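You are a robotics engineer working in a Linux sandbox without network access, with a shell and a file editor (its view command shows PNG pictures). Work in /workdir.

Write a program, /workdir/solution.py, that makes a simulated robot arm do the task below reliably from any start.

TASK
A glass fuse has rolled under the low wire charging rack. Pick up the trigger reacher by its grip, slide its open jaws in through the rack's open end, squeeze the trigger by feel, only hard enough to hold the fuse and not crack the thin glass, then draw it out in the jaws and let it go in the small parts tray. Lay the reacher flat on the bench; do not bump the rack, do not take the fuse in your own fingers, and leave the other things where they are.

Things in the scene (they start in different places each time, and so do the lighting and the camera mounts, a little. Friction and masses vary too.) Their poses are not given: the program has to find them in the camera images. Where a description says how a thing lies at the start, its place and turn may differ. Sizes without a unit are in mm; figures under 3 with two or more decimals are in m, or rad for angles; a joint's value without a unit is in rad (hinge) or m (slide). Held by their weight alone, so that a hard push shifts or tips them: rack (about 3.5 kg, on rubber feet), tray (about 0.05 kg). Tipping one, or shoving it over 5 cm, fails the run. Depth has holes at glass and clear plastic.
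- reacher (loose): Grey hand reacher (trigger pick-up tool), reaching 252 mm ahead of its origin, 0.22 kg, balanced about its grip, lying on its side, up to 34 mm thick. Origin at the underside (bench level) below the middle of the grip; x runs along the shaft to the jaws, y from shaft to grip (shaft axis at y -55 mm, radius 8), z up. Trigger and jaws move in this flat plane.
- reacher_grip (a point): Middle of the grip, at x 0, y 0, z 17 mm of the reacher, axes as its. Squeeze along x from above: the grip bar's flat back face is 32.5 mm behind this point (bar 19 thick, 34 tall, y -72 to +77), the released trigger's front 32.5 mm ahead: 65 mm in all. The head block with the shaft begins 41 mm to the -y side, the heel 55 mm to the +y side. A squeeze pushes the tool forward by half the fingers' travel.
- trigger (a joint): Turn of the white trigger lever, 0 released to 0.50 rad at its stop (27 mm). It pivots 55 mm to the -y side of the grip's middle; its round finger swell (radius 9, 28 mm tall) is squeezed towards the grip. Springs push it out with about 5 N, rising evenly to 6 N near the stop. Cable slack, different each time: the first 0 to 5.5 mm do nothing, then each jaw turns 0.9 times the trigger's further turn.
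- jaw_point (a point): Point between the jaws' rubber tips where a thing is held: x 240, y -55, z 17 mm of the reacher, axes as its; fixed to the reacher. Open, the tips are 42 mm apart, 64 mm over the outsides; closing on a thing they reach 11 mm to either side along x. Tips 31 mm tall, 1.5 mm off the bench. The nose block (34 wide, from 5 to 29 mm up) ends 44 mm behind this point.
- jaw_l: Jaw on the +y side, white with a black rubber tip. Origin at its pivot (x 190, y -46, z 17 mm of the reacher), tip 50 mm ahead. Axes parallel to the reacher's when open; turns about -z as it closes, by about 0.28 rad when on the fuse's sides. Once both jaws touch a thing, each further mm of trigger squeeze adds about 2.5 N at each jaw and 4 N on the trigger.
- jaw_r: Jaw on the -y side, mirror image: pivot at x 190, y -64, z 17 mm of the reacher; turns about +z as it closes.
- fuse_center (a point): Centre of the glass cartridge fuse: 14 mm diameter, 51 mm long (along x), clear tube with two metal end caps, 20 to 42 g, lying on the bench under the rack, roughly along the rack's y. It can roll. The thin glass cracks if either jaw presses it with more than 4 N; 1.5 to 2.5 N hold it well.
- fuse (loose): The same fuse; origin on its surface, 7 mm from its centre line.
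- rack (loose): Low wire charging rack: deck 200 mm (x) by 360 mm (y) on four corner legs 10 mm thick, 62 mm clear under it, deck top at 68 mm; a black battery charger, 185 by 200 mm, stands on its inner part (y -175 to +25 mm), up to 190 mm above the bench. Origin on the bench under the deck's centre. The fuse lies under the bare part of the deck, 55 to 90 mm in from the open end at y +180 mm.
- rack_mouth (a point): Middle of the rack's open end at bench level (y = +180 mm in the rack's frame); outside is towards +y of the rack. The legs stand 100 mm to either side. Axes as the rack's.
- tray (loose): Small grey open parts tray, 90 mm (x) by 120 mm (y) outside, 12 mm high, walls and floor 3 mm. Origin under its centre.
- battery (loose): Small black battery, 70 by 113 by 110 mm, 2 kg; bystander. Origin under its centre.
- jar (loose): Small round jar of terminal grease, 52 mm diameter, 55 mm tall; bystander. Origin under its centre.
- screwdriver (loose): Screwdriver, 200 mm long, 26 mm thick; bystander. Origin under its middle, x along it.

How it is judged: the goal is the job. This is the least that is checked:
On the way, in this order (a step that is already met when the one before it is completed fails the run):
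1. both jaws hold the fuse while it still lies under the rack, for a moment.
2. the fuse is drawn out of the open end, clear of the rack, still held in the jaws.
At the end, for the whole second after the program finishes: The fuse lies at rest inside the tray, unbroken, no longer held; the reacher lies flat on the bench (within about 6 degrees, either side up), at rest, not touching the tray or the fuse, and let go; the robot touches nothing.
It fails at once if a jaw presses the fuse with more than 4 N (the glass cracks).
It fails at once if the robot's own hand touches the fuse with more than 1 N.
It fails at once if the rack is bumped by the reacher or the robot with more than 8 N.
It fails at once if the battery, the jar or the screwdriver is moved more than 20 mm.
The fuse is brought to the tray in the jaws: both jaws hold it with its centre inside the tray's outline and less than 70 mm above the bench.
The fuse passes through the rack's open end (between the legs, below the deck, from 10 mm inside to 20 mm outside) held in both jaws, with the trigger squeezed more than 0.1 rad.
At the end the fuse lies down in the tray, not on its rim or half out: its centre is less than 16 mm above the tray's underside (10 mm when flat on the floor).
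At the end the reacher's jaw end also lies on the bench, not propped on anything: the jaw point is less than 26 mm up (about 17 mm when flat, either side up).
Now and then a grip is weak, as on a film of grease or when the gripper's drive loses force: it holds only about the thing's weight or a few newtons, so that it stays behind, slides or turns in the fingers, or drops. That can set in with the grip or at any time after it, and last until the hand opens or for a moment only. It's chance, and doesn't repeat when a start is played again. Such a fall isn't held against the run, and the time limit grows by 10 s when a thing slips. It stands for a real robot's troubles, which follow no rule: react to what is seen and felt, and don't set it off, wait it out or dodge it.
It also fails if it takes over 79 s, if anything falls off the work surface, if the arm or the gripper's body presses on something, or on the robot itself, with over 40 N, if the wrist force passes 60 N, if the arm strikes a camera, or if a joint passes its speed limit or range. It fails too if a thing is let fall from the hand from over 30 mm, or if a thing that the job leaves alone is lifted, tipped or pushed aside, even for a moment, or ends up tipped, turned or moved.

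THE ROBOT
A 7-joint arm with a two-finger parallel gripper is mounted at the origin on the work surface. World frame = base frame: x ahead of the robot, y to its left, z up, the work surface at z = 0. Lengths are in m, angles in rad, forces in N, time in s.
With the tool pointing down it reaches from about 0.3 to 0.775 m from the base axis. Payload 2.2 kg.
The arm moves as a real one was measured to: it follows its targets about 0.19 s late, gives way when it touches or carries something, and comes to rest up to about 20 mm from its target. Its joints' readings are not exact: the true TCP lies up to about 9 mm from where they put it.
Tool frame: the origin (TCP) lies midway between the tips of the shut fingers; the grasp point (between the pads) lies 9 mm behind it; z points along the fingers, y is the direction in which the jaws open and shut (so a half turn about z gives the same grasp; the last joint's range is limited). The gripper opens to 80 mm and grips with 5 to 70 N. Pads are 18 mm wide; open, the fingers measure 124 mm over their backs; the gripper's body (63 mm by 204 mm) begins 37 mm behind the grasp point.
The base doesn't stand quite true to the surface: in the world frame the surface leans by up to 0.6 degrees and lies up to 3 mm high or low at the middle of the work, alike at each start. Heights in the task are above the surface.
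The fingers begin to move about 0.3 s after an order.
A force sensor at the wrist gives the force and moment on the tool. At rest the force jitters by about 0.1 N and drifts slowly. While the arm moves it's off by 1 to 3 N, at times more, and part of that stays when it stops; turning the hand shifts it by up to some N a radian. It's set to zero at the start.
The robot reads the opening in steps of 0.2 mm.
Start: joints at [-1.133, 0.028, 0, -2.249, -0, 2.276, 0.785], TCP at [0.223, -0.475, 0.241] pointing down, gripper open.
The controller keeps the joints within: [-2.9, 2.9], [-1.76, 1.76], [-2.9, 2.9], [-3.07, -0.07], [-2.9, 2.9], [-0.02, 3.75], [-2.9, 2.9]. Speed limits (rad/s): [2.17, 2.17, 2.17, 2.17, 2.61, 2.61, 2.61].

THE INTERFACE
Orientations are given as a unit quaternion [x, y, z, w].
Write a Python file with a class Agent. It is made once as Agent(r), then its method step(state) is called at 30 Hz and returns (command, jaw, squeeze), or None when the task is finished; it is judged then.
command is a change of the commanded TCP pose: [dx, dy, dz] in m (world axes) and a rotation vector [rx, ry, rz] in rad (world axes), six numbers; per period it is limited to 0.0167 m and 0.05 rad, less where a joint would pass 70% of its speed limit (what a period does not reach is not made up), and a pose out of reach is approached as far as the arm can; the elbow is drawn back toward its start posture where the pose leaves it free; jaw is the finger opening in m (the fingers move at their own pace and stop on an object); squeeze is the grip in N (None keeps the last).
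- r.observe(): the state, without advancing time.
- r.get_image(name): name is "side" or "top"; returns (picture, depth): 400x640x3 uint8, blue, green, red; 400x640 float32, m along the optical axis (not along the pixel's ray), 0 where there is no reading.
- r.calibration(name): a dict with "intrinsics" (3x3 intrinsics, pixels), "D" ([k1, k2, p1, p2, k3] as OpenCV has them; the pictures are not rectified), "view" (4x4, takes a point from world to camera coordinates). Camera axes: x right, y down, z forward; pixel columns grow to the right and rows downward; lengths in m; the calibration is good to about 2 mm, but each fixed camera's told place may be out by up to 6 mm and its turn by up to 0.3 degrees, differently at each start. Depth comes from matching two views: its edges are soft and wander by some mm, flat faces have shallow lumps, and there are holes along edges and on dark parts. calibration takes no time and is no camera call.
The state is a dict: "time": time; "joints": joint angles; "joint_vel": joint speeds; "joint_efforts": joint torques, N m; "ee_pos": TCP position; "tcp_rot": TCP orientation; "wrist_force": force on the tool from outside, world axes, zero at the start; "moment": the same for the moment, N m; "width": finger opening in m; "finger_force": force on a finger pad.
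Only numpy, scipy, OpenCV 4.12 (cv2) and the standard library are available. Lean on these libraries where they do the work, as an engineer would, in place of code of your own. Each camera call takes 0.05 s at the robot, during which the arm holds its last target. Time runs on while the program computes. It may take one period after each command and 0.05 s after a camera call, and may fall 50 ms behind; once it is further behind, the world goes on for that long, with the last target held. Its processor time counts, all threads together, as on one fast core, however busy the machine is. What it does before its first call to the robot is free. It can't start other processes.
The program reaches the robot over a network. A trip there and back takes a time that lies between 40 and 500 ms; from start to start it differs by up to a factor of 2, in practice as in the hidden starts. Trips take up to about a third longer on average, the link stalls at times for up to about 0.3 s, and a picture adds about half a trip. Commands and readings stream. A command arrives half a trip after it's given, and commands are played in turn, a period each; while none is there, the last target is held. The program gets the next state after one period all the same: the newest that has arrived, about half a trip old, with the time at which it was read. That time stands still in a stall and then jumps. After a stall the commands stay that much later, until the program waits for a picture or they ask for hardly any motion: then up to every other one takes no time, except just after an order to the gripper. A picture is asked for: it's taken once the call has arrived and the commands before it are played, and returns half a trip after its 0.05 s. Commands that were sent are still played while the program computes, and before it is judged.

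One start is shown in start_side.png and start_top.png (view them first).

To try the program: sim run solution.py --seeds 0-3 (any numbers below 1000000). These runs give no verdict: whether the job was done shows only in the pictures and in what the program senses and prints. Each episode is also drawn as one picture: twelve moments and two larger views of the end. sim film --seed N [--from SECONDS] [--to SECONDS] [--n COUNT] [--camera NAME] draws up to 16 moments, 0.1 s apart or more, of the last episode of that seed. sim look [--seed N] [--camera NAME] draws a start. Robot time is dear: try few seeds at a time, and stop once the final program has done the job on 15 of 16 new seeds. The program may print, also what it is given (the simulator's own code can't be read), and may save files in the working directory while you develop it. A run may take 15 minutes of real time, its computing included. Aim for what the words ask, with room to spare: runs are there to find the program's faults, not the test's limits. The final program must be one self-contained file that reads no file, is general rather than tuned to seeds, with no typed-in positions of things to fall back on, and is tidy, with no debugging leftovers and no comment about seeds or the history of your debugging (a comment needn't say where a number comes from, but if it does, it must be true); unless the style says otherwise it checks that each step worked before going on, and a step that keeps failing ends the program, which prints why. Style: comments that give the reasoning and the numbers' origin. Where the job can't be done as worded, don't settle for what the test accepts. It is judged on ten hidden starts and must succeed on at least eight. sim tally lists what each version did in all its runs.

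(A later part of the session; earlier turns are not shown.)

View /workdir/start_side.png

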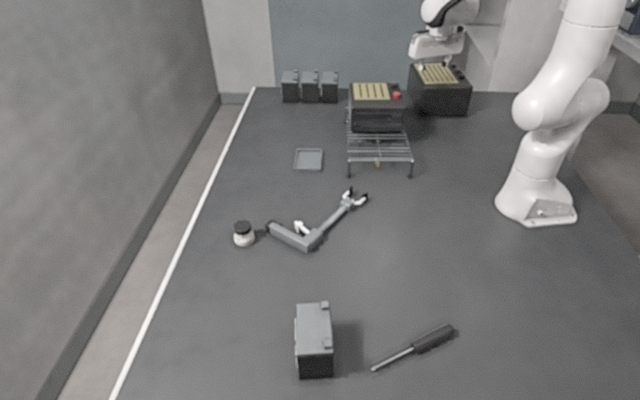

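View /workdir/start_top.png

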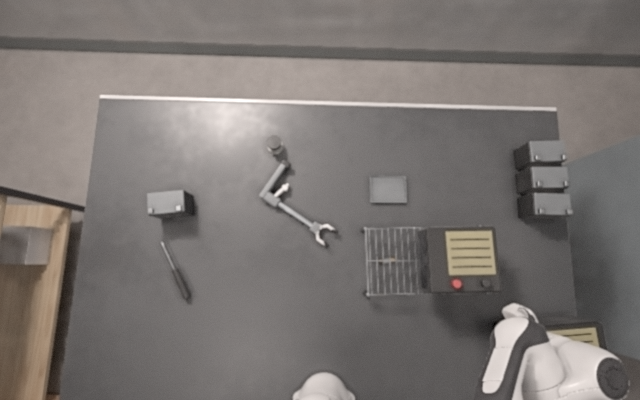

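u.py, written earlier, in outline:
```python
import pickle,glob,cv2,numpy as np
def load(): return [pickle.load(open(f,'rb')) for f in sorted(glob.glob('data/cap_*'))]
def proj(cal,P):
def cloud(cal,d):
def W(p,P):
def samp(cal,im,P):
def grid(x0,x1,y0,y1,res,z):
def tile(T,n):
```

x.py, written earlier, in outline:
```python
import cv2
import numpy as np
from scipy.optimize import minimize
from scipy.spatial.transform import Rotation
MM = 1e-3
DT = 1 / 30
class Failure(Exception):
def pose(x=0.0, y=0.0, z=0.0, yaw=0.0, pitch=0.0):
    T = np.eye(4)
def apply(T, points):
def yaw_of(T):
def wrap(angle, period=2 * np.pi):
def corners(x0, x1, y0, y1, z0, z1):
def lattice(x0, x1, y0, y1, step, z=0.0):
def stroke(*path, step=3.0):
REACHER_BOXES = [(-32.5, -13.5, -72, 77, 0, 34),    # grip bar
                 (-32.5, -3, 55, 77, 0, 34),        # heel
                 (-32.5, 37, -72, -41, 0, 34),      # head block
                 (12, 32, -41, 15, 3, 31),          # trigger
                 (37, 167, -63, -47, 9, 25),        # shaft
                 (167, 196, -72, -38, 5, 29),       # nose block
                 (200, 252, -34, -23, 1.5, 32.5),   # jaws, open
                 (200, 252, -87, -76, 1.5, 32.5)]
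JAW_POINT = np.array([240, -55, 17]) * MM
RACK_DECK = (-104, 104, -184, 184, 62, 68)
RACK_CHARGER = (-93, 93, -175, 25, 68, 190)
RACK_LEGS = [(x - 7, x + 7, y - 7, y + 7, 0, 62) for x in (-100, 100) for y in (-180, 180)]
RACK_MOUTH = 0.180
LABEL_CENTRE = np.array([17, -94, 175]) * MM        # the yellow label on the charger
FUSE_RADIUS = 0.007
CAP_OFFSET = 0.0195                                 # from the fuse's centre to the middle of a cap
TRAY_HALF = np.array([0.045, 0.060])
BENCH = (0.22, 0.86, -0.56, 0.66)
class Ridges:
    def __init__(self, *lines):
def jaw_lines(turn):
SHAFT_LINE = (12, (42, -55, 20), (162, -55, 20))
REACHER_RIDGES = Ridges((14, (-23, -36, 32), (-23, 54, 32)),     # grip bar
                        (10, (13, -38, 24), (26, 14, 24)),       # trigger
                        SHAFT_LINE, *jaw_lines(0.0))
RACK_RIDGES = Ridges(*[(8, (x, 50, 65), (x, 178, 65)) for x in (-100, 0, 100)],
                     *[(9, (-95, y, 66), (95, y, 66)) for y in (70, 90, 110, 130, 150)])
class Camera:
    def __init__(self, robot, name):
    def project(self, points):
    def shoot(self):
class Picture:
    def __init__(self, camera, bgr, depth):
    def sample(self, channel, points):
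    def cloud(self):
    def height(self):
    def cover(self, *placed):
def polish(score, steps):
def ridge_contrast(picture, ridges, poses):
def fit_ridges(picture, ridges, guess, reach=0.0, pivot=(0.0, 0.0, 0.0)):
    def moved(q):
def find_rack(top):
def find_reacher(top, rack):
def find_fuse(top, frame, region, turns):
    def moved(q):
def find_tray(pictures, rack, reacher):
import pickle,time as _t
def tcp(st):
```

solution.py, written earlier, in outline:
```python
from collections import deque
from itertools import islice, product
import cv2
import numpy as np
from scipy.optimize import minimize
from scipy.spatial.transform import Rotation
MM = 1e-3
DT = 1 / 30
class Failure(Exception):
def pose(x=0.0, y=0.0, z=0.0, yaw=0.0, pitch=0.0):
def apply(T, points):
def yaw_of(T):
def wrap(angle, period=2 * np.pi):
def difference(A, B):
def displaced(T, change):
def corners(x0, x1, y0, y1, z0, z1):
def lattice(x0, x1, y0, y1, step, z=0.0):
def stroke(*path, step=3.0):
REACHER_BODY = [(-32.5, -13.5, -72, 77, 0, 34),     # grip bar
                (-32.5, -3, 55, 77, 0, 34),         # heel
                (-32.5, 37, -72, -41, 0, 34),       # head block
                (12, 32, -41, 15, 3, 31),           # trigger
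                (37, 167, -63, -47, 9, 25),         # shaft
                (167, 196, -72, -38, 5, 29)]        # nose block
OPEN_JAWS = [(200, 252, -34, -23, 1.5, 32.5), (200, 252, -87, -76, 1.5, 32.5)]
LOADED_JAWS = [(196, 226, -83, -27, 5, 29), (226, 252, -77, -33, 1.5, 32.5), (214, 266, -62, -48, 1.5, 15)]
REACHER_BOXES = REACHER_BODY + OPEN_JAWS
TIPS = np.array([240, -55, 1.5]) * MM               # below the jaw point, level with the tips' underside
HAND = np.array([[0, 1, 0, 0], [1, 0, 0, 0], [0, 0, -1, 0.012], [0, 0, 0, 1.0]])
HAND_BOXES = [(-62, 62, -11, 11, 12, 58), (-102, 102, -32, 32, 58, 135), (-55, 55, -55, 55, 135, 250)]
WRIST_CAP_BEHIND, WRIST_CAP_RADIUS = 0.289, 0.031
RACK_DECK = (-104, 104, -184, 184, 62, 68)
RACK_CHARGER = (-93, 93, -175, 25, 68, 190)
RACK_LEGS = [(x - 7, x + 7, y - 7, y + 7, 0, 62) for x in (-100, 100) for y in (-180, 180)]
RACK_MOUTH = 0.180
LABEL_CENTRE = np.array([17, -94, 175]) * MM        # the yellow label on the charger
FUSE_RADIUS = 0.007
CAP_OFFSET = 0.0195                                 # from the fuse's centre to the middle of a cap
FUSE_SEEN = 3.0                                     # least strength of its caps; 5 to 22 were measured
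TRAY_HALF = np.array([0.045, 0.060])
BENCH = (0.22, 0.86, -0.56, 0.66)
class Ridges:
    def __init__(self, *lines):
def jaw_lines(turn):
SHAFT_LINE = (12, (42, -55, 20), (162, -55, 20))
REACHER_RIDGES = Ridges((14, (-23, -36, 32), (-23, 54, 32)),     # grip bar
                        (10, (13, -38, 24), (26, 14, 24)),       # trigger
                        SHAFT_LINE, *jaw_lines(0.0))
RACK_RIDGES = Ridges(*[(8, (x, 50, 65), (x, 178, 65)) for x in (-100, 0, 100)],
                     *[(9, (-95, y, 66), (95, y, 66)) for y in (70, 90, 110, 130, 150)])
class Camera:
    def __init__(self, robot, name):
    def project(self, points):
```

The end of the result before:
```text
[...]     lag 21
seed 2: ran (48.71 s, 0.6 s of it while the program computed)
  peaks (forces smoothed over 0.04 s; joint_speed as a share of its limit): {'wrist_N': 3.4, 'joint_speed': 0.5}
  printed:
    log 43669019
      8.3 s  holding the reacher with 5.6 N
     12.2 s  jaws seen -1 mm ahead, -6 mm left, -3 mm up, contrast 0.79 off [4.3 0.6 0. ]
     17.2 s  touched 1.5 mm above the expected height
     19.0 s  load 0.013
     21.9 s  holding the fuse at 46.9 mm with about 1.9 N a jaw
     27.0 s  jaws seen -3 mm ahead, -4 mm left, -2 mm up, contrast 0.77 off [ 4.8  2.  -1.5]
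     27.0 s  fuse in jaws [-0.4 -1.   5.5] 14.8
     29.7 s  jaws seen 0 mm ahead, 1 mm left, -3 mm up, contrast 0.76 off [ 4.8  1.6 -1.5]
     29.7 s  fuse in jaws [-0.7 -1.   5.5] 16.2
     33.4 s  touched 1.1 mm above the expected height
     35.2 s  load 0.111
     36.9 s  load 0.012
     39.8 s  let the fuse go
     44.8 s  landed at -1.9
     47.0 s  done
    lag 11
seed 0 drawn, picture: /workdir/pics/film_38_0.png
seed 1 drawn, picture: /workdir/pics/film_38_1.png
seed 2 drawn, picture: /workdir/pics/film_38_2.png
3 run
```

```bash
cd /workdir; cat > pl.py <<'E'
import sys
from u import *
from solution import difference
d=pickle.load(open('data/run_%s.pkl'%sys.argv[1],'rb'));a,b=map(float,sys.argv[2:4])
L=[l for l in d['log'] if a<=l['time']<=b];t=[l['time'] for l in L];g=lambda k:np.array([l[k] for l in L])
e=np.array([difference(l['goal'],l['tcp']) for l in L])*1e3
cv2.imwrite('a.png',plot([('err',t,e[:,:3].clip(-8,8)),('rot',t,e[:,3:].clip(-25,25)),('short',t,g('sh')[:,:3]*1e3),('shortr',t,g('sh')[:,3:]*1e3),('w',t,np.c_[g('width'),g('jaw')]*1e3),('ff',t,g('finger_force')),('F',t,g('wrist_force')),('M',t,g('moment')),('tipz',t,g('tips')[:,2].clip(-.01,.035)*1e3)],h=200))
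E
python3 pl.py 89494154 0 30
```

View /workdir/a.png

View /workdir/pics/film_38_2.png

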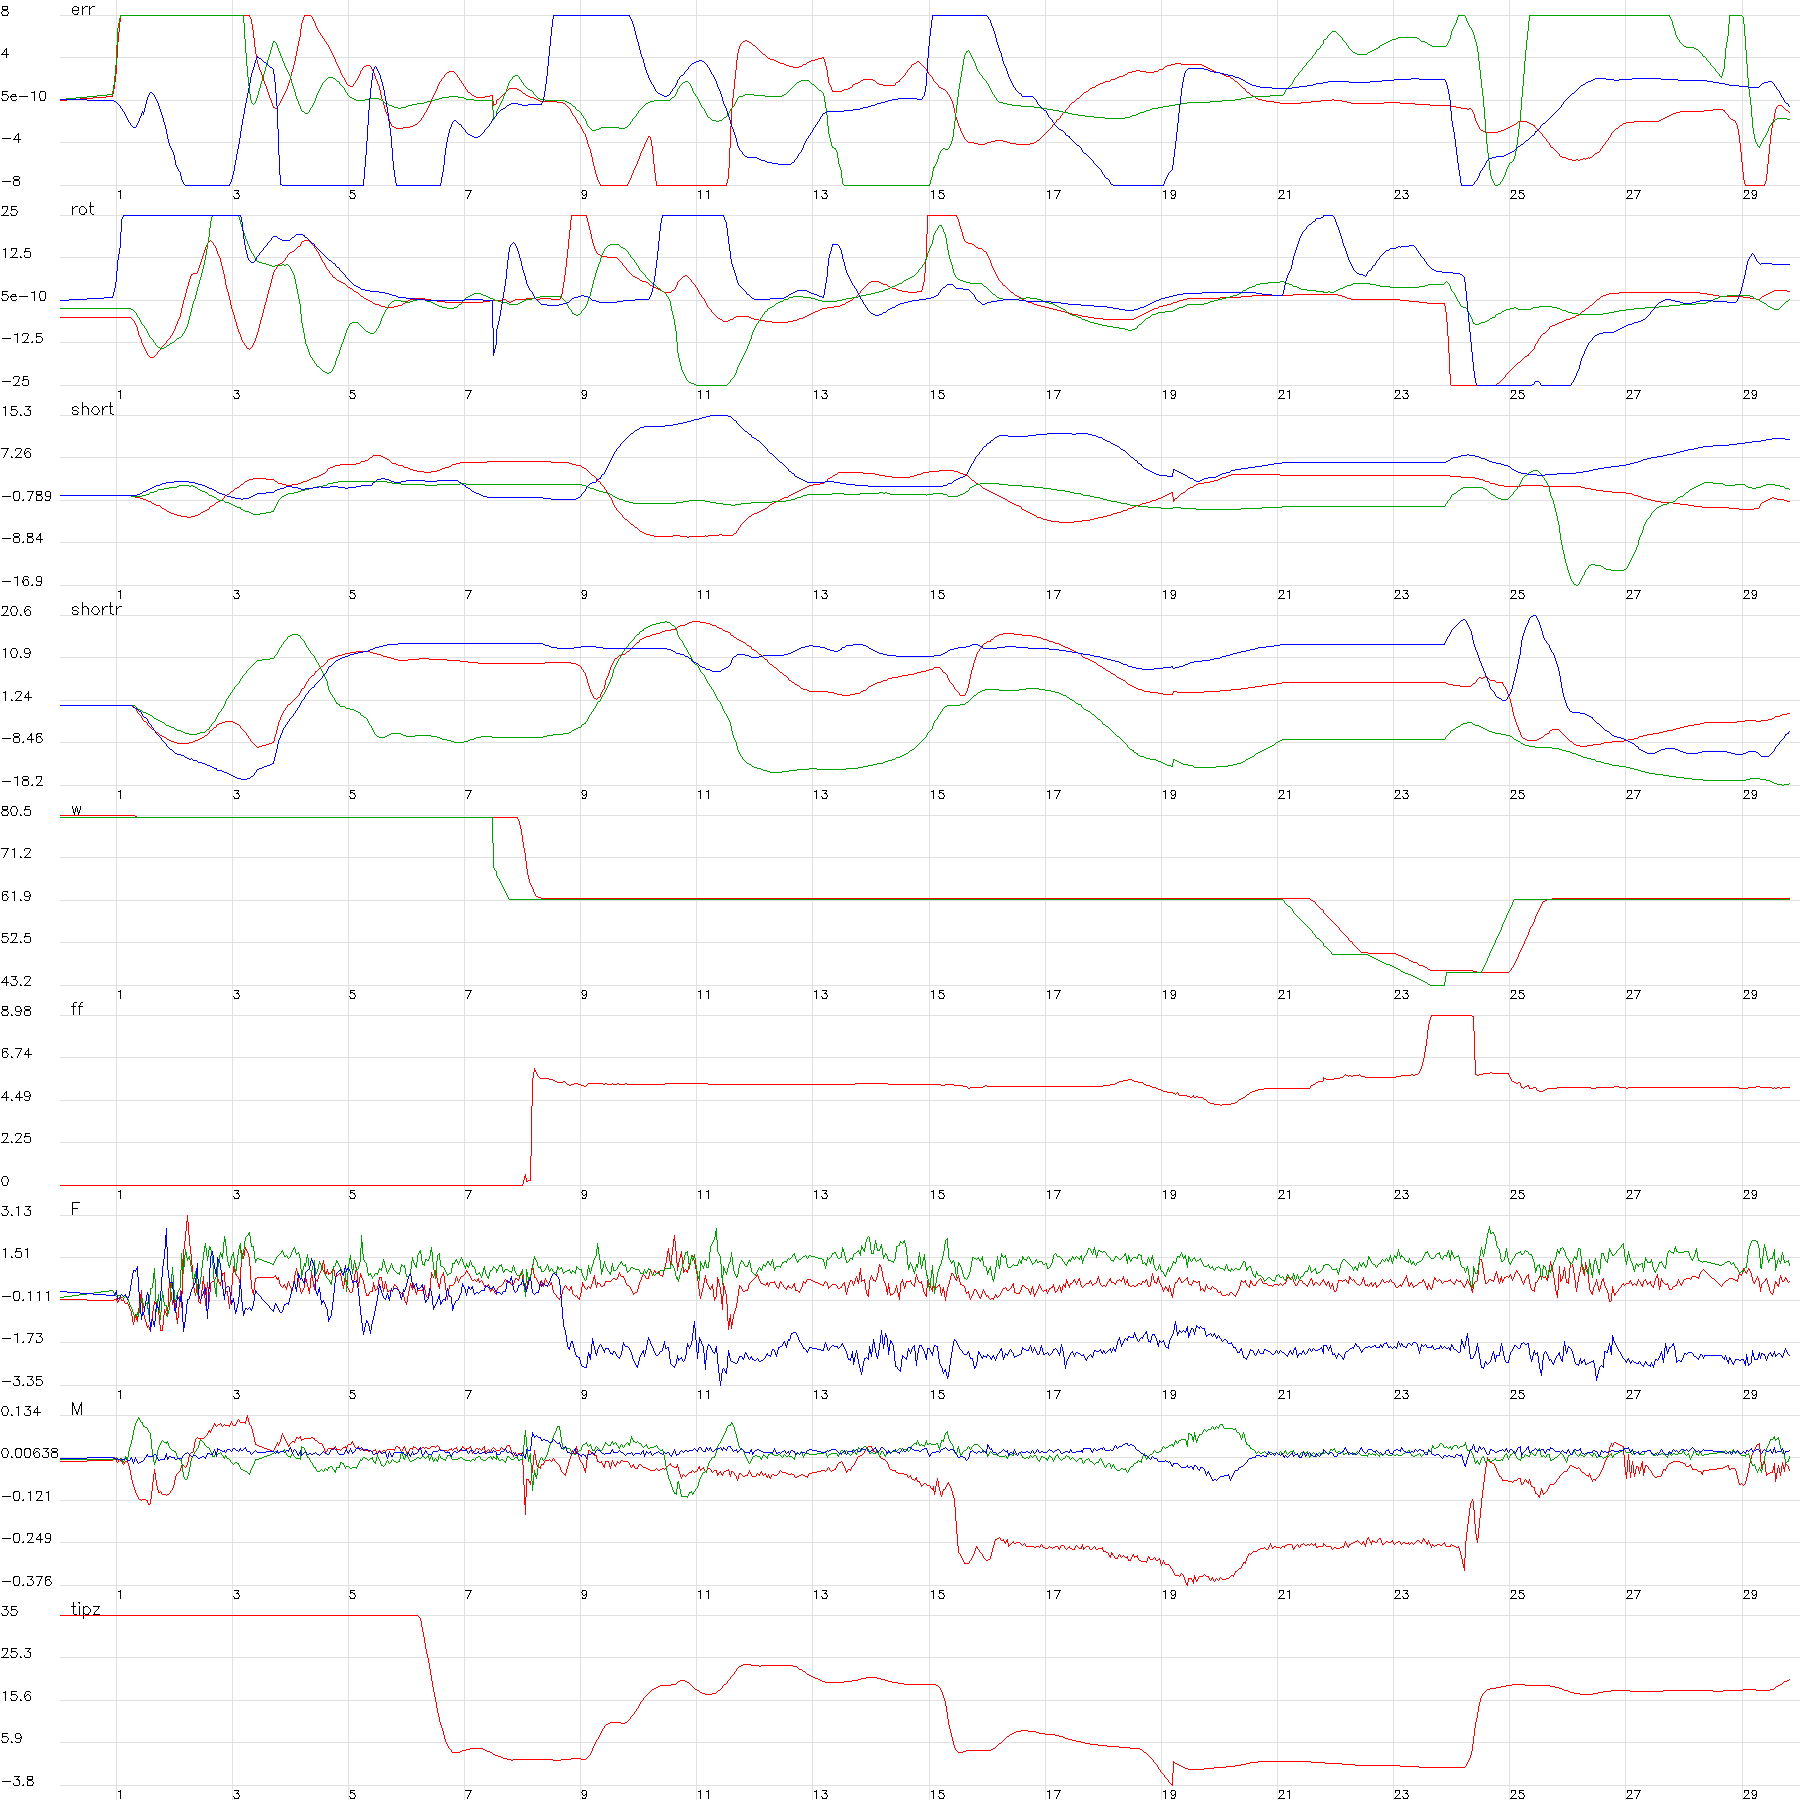

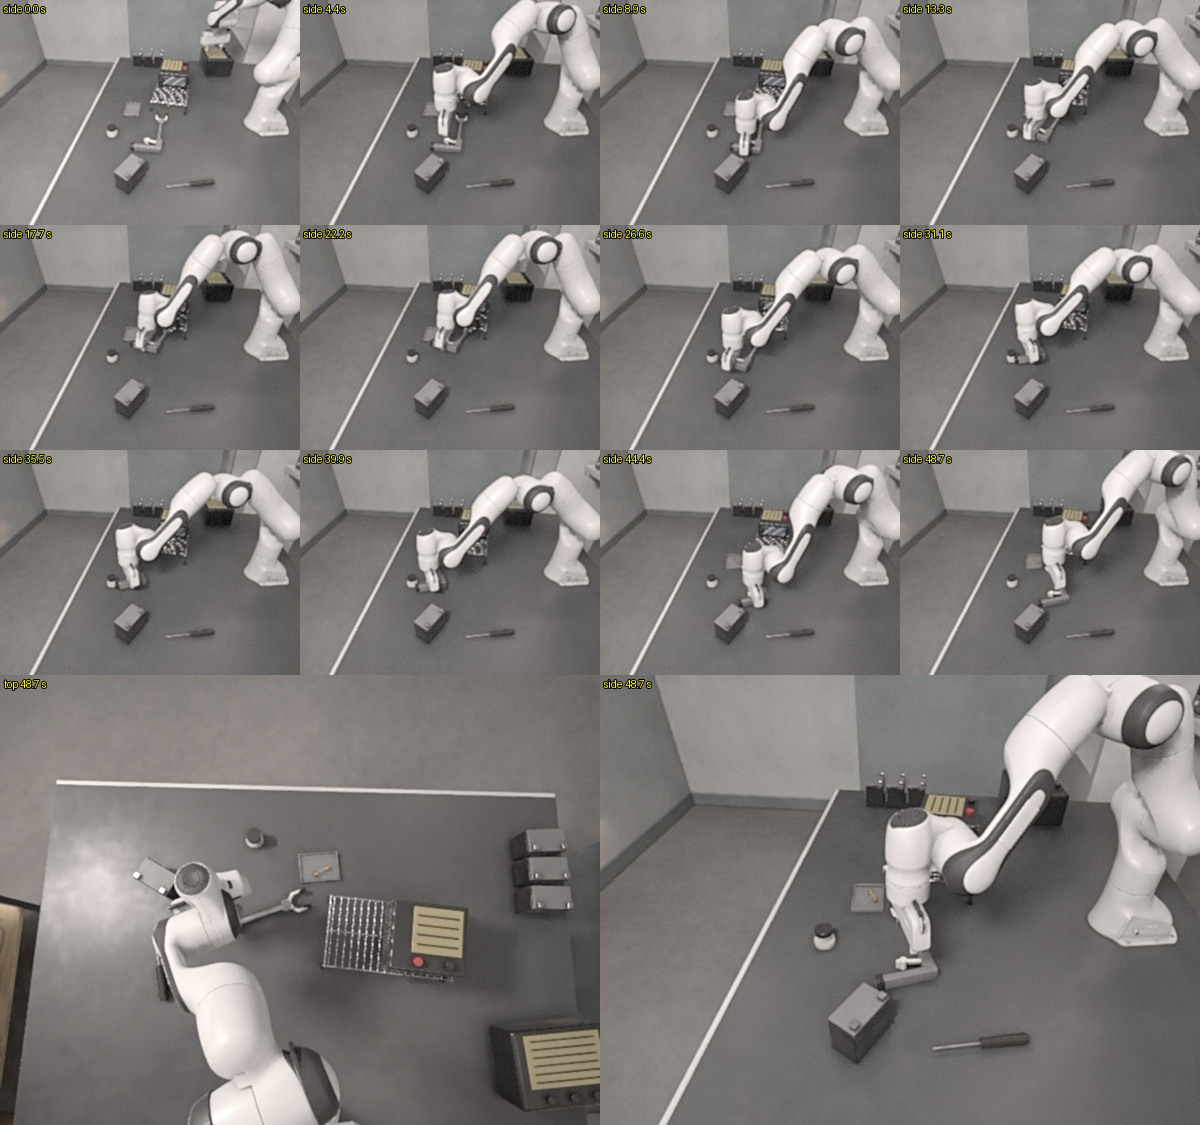

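```bash
cd /workdir; sim film --seed 1 --from 15 --to 25.5 --n 6 --camera side; python3 pl.py 89494154 14.5 25.5; cp a.png b.png;  python3 pl.py 43669019 13 38
```

View /workdir/b.png

View /workdir/a.png

```text
picture: /workdir/pics/part_0_1.png
```

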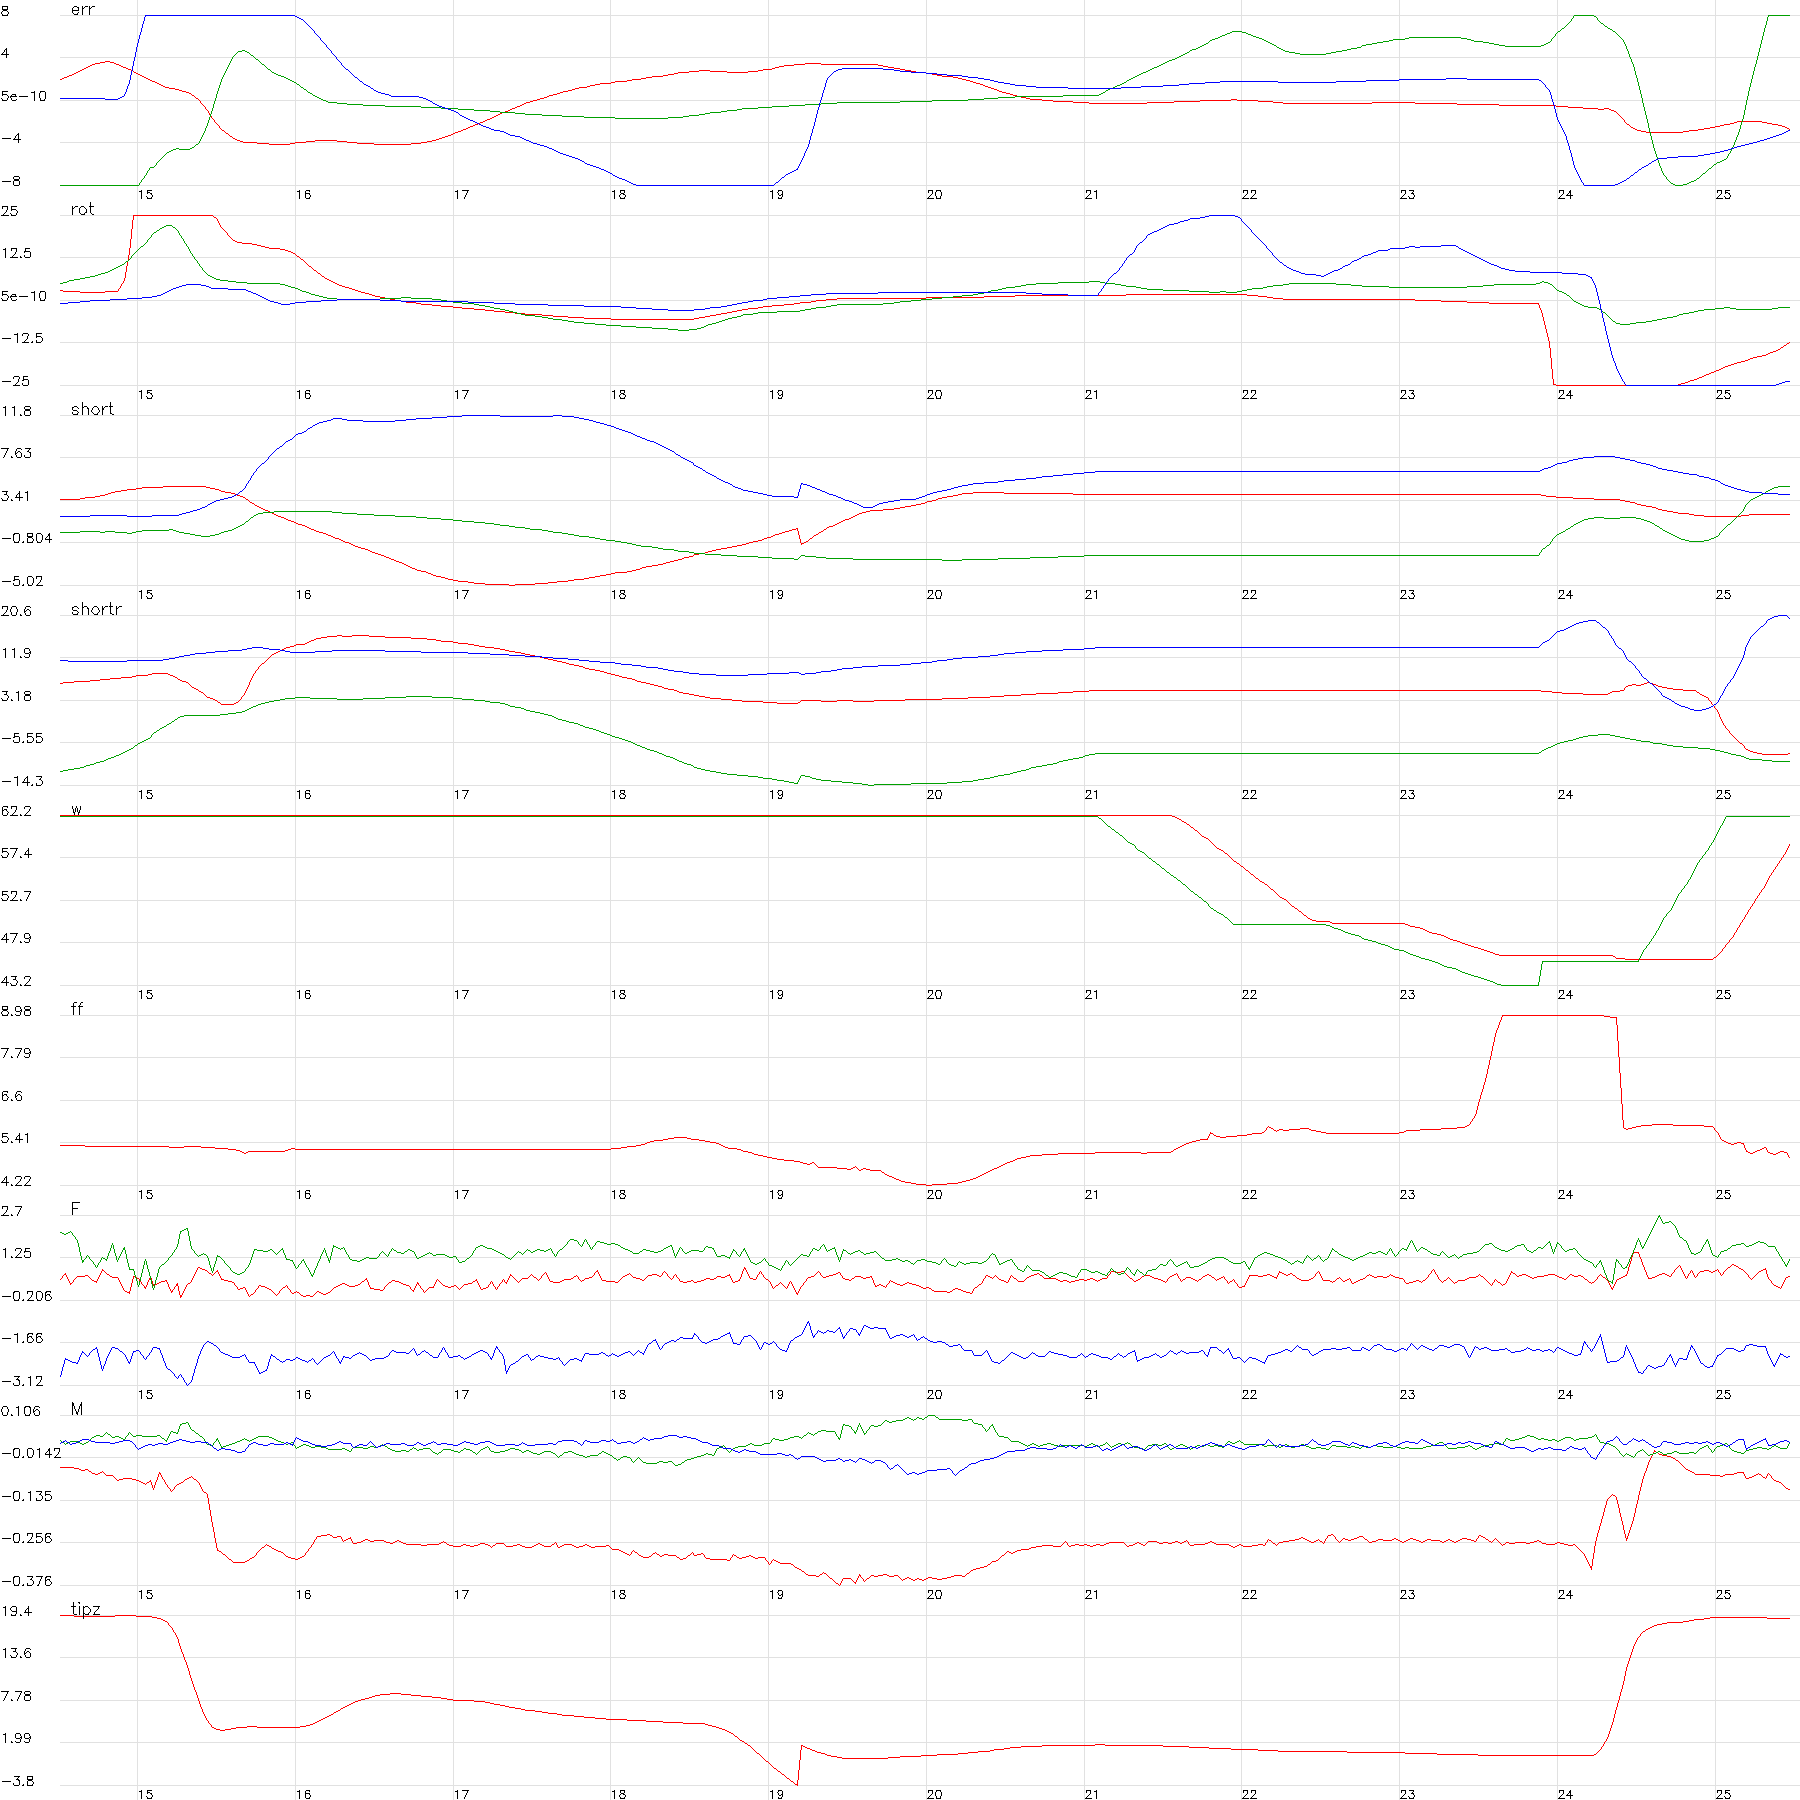

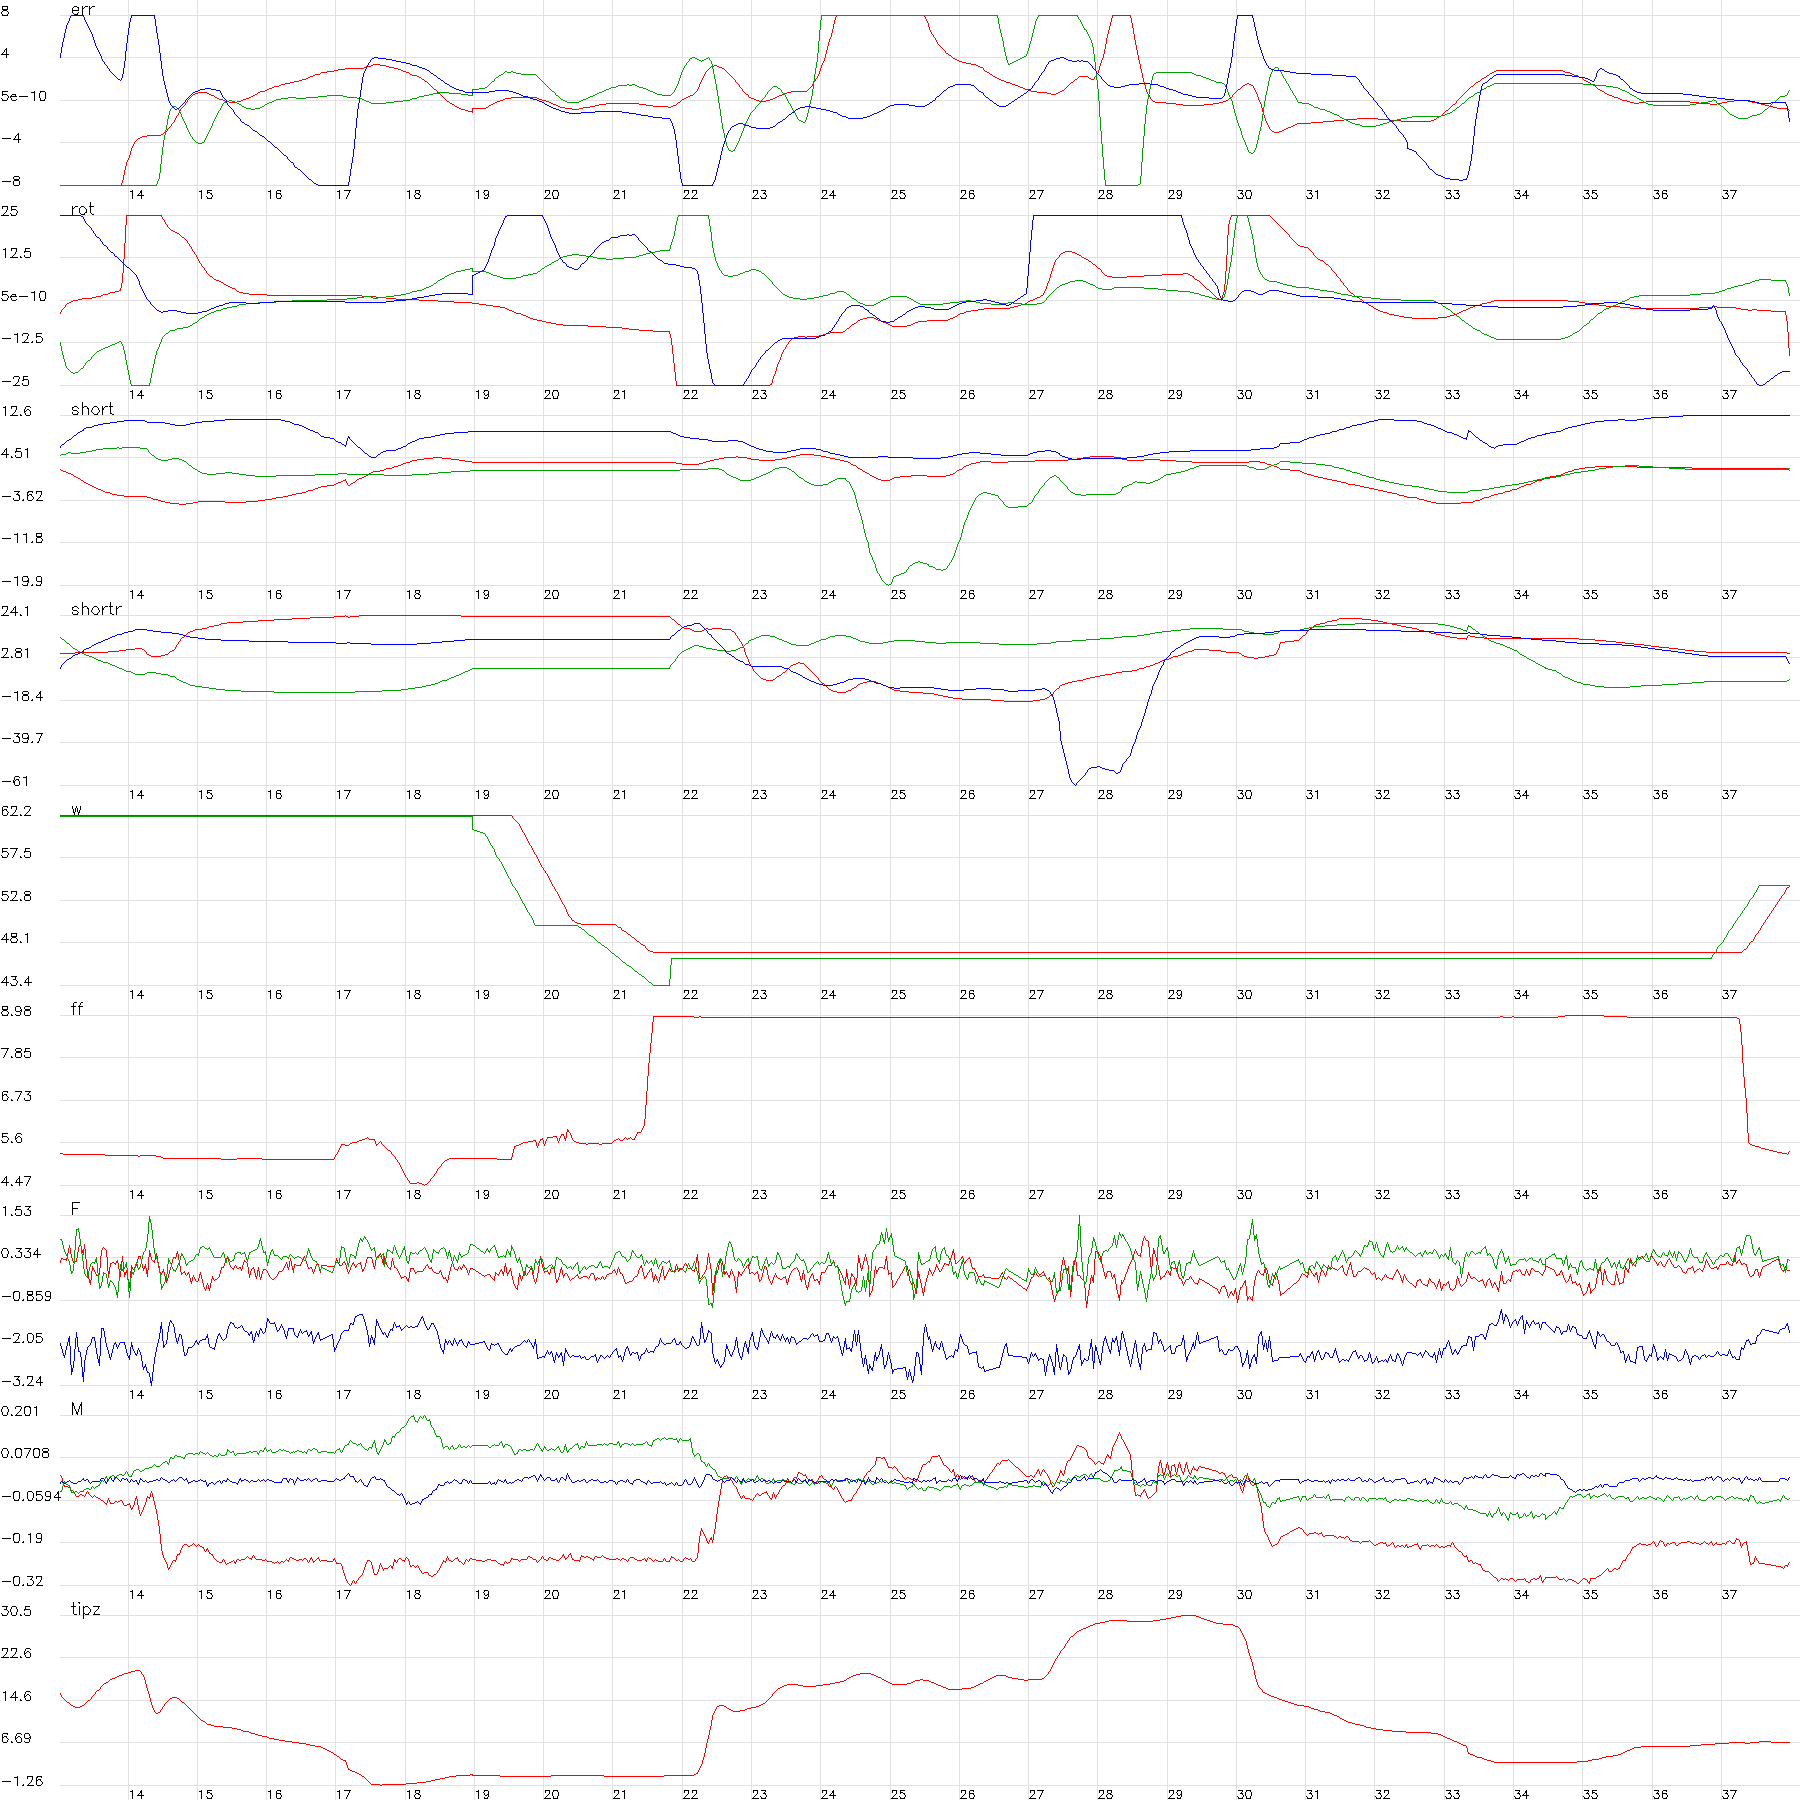

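View /workdir/pics/part_0_1.png

```bash
cd /workdir; cat > fr.py <<'E'
from u import *
from solution import *
DH=[(0,.333,0),(0,0,-1),(0,.316,1),(.0825,0,1),(-.0825,.384,-1),(0,0,1),(.088,0,1)]
def fk(q):
    T=np.eye(4);F=[]
    for (a,d,al),t in zip(DH,q):
        X=np.eye(4);X[:3,:3]=Rotation.from_rotvec([al*np.pi/2,0,0]).as_matrix();T=T@X@pose(a,0,d,t);F.append(T)
    E=T@pose(z=.107+.1034+.009,yaw=-np.pi/4)
    return E,np.array([np.r_[np.cross(f[:3,2],E[:3,3]-f[:3,3]),f[:3,2]] for f in F]).T
if __name__=='__main__':
    from x import tcp
    L=pickle.load(open(sorted(glob.glob('data/e1_*'))[1],'rb'))[0]
    print(difference(fk(L[300]['joints'])[0],tcp(L[300])))
    t=[l['time'] for l in L];q=np.array([l['joints'] for l in L]);v=np.array([l['joint_vel'] for l in L])
    e=np.array([np.linalg.pinv(fk(l['joints'])[1])@difference(L[max(0,i-11)]['cmd'],tcp(l)) for i,l in enumerate(L)])*1e3
    cv2.imwrite('a.png',plot([('j%d'%(j+1),t,np.c_[e[:,j].clip(-25,25),(v[:,j]*200).clip(-20,20)]) for j in range(7)]))
E
python3 fr.py
```

View /workdir/a.png

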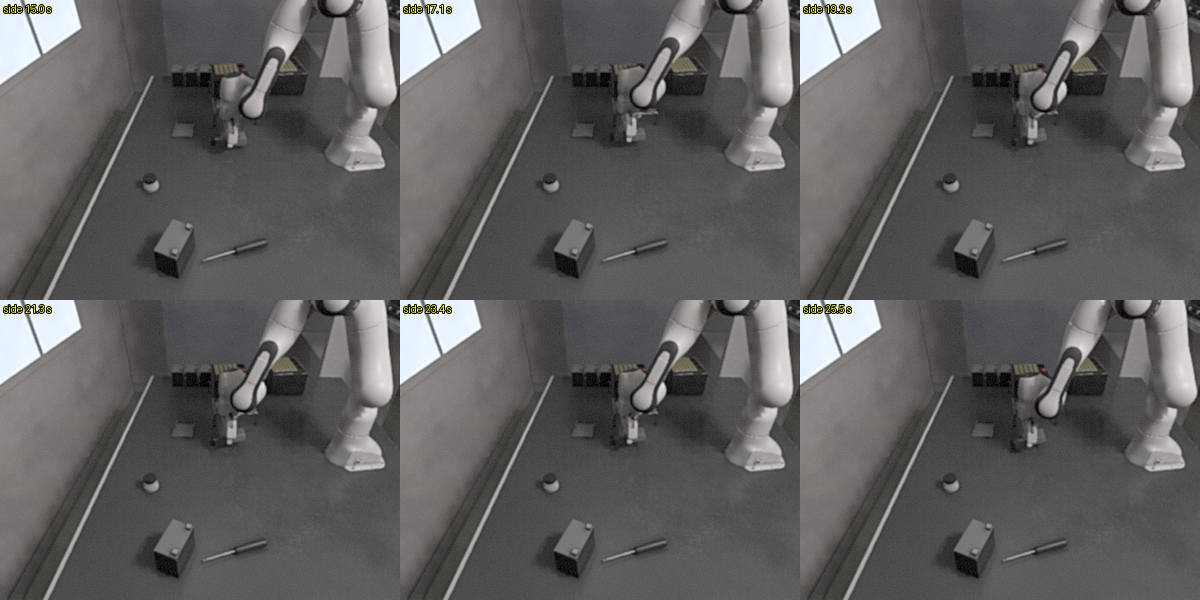

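```text
[-3.10562815e-07  1.06518356e-07 -1.99999731e-04  1.79614859e-09
 -6.16053038e-10  1.15670502e-06]
```

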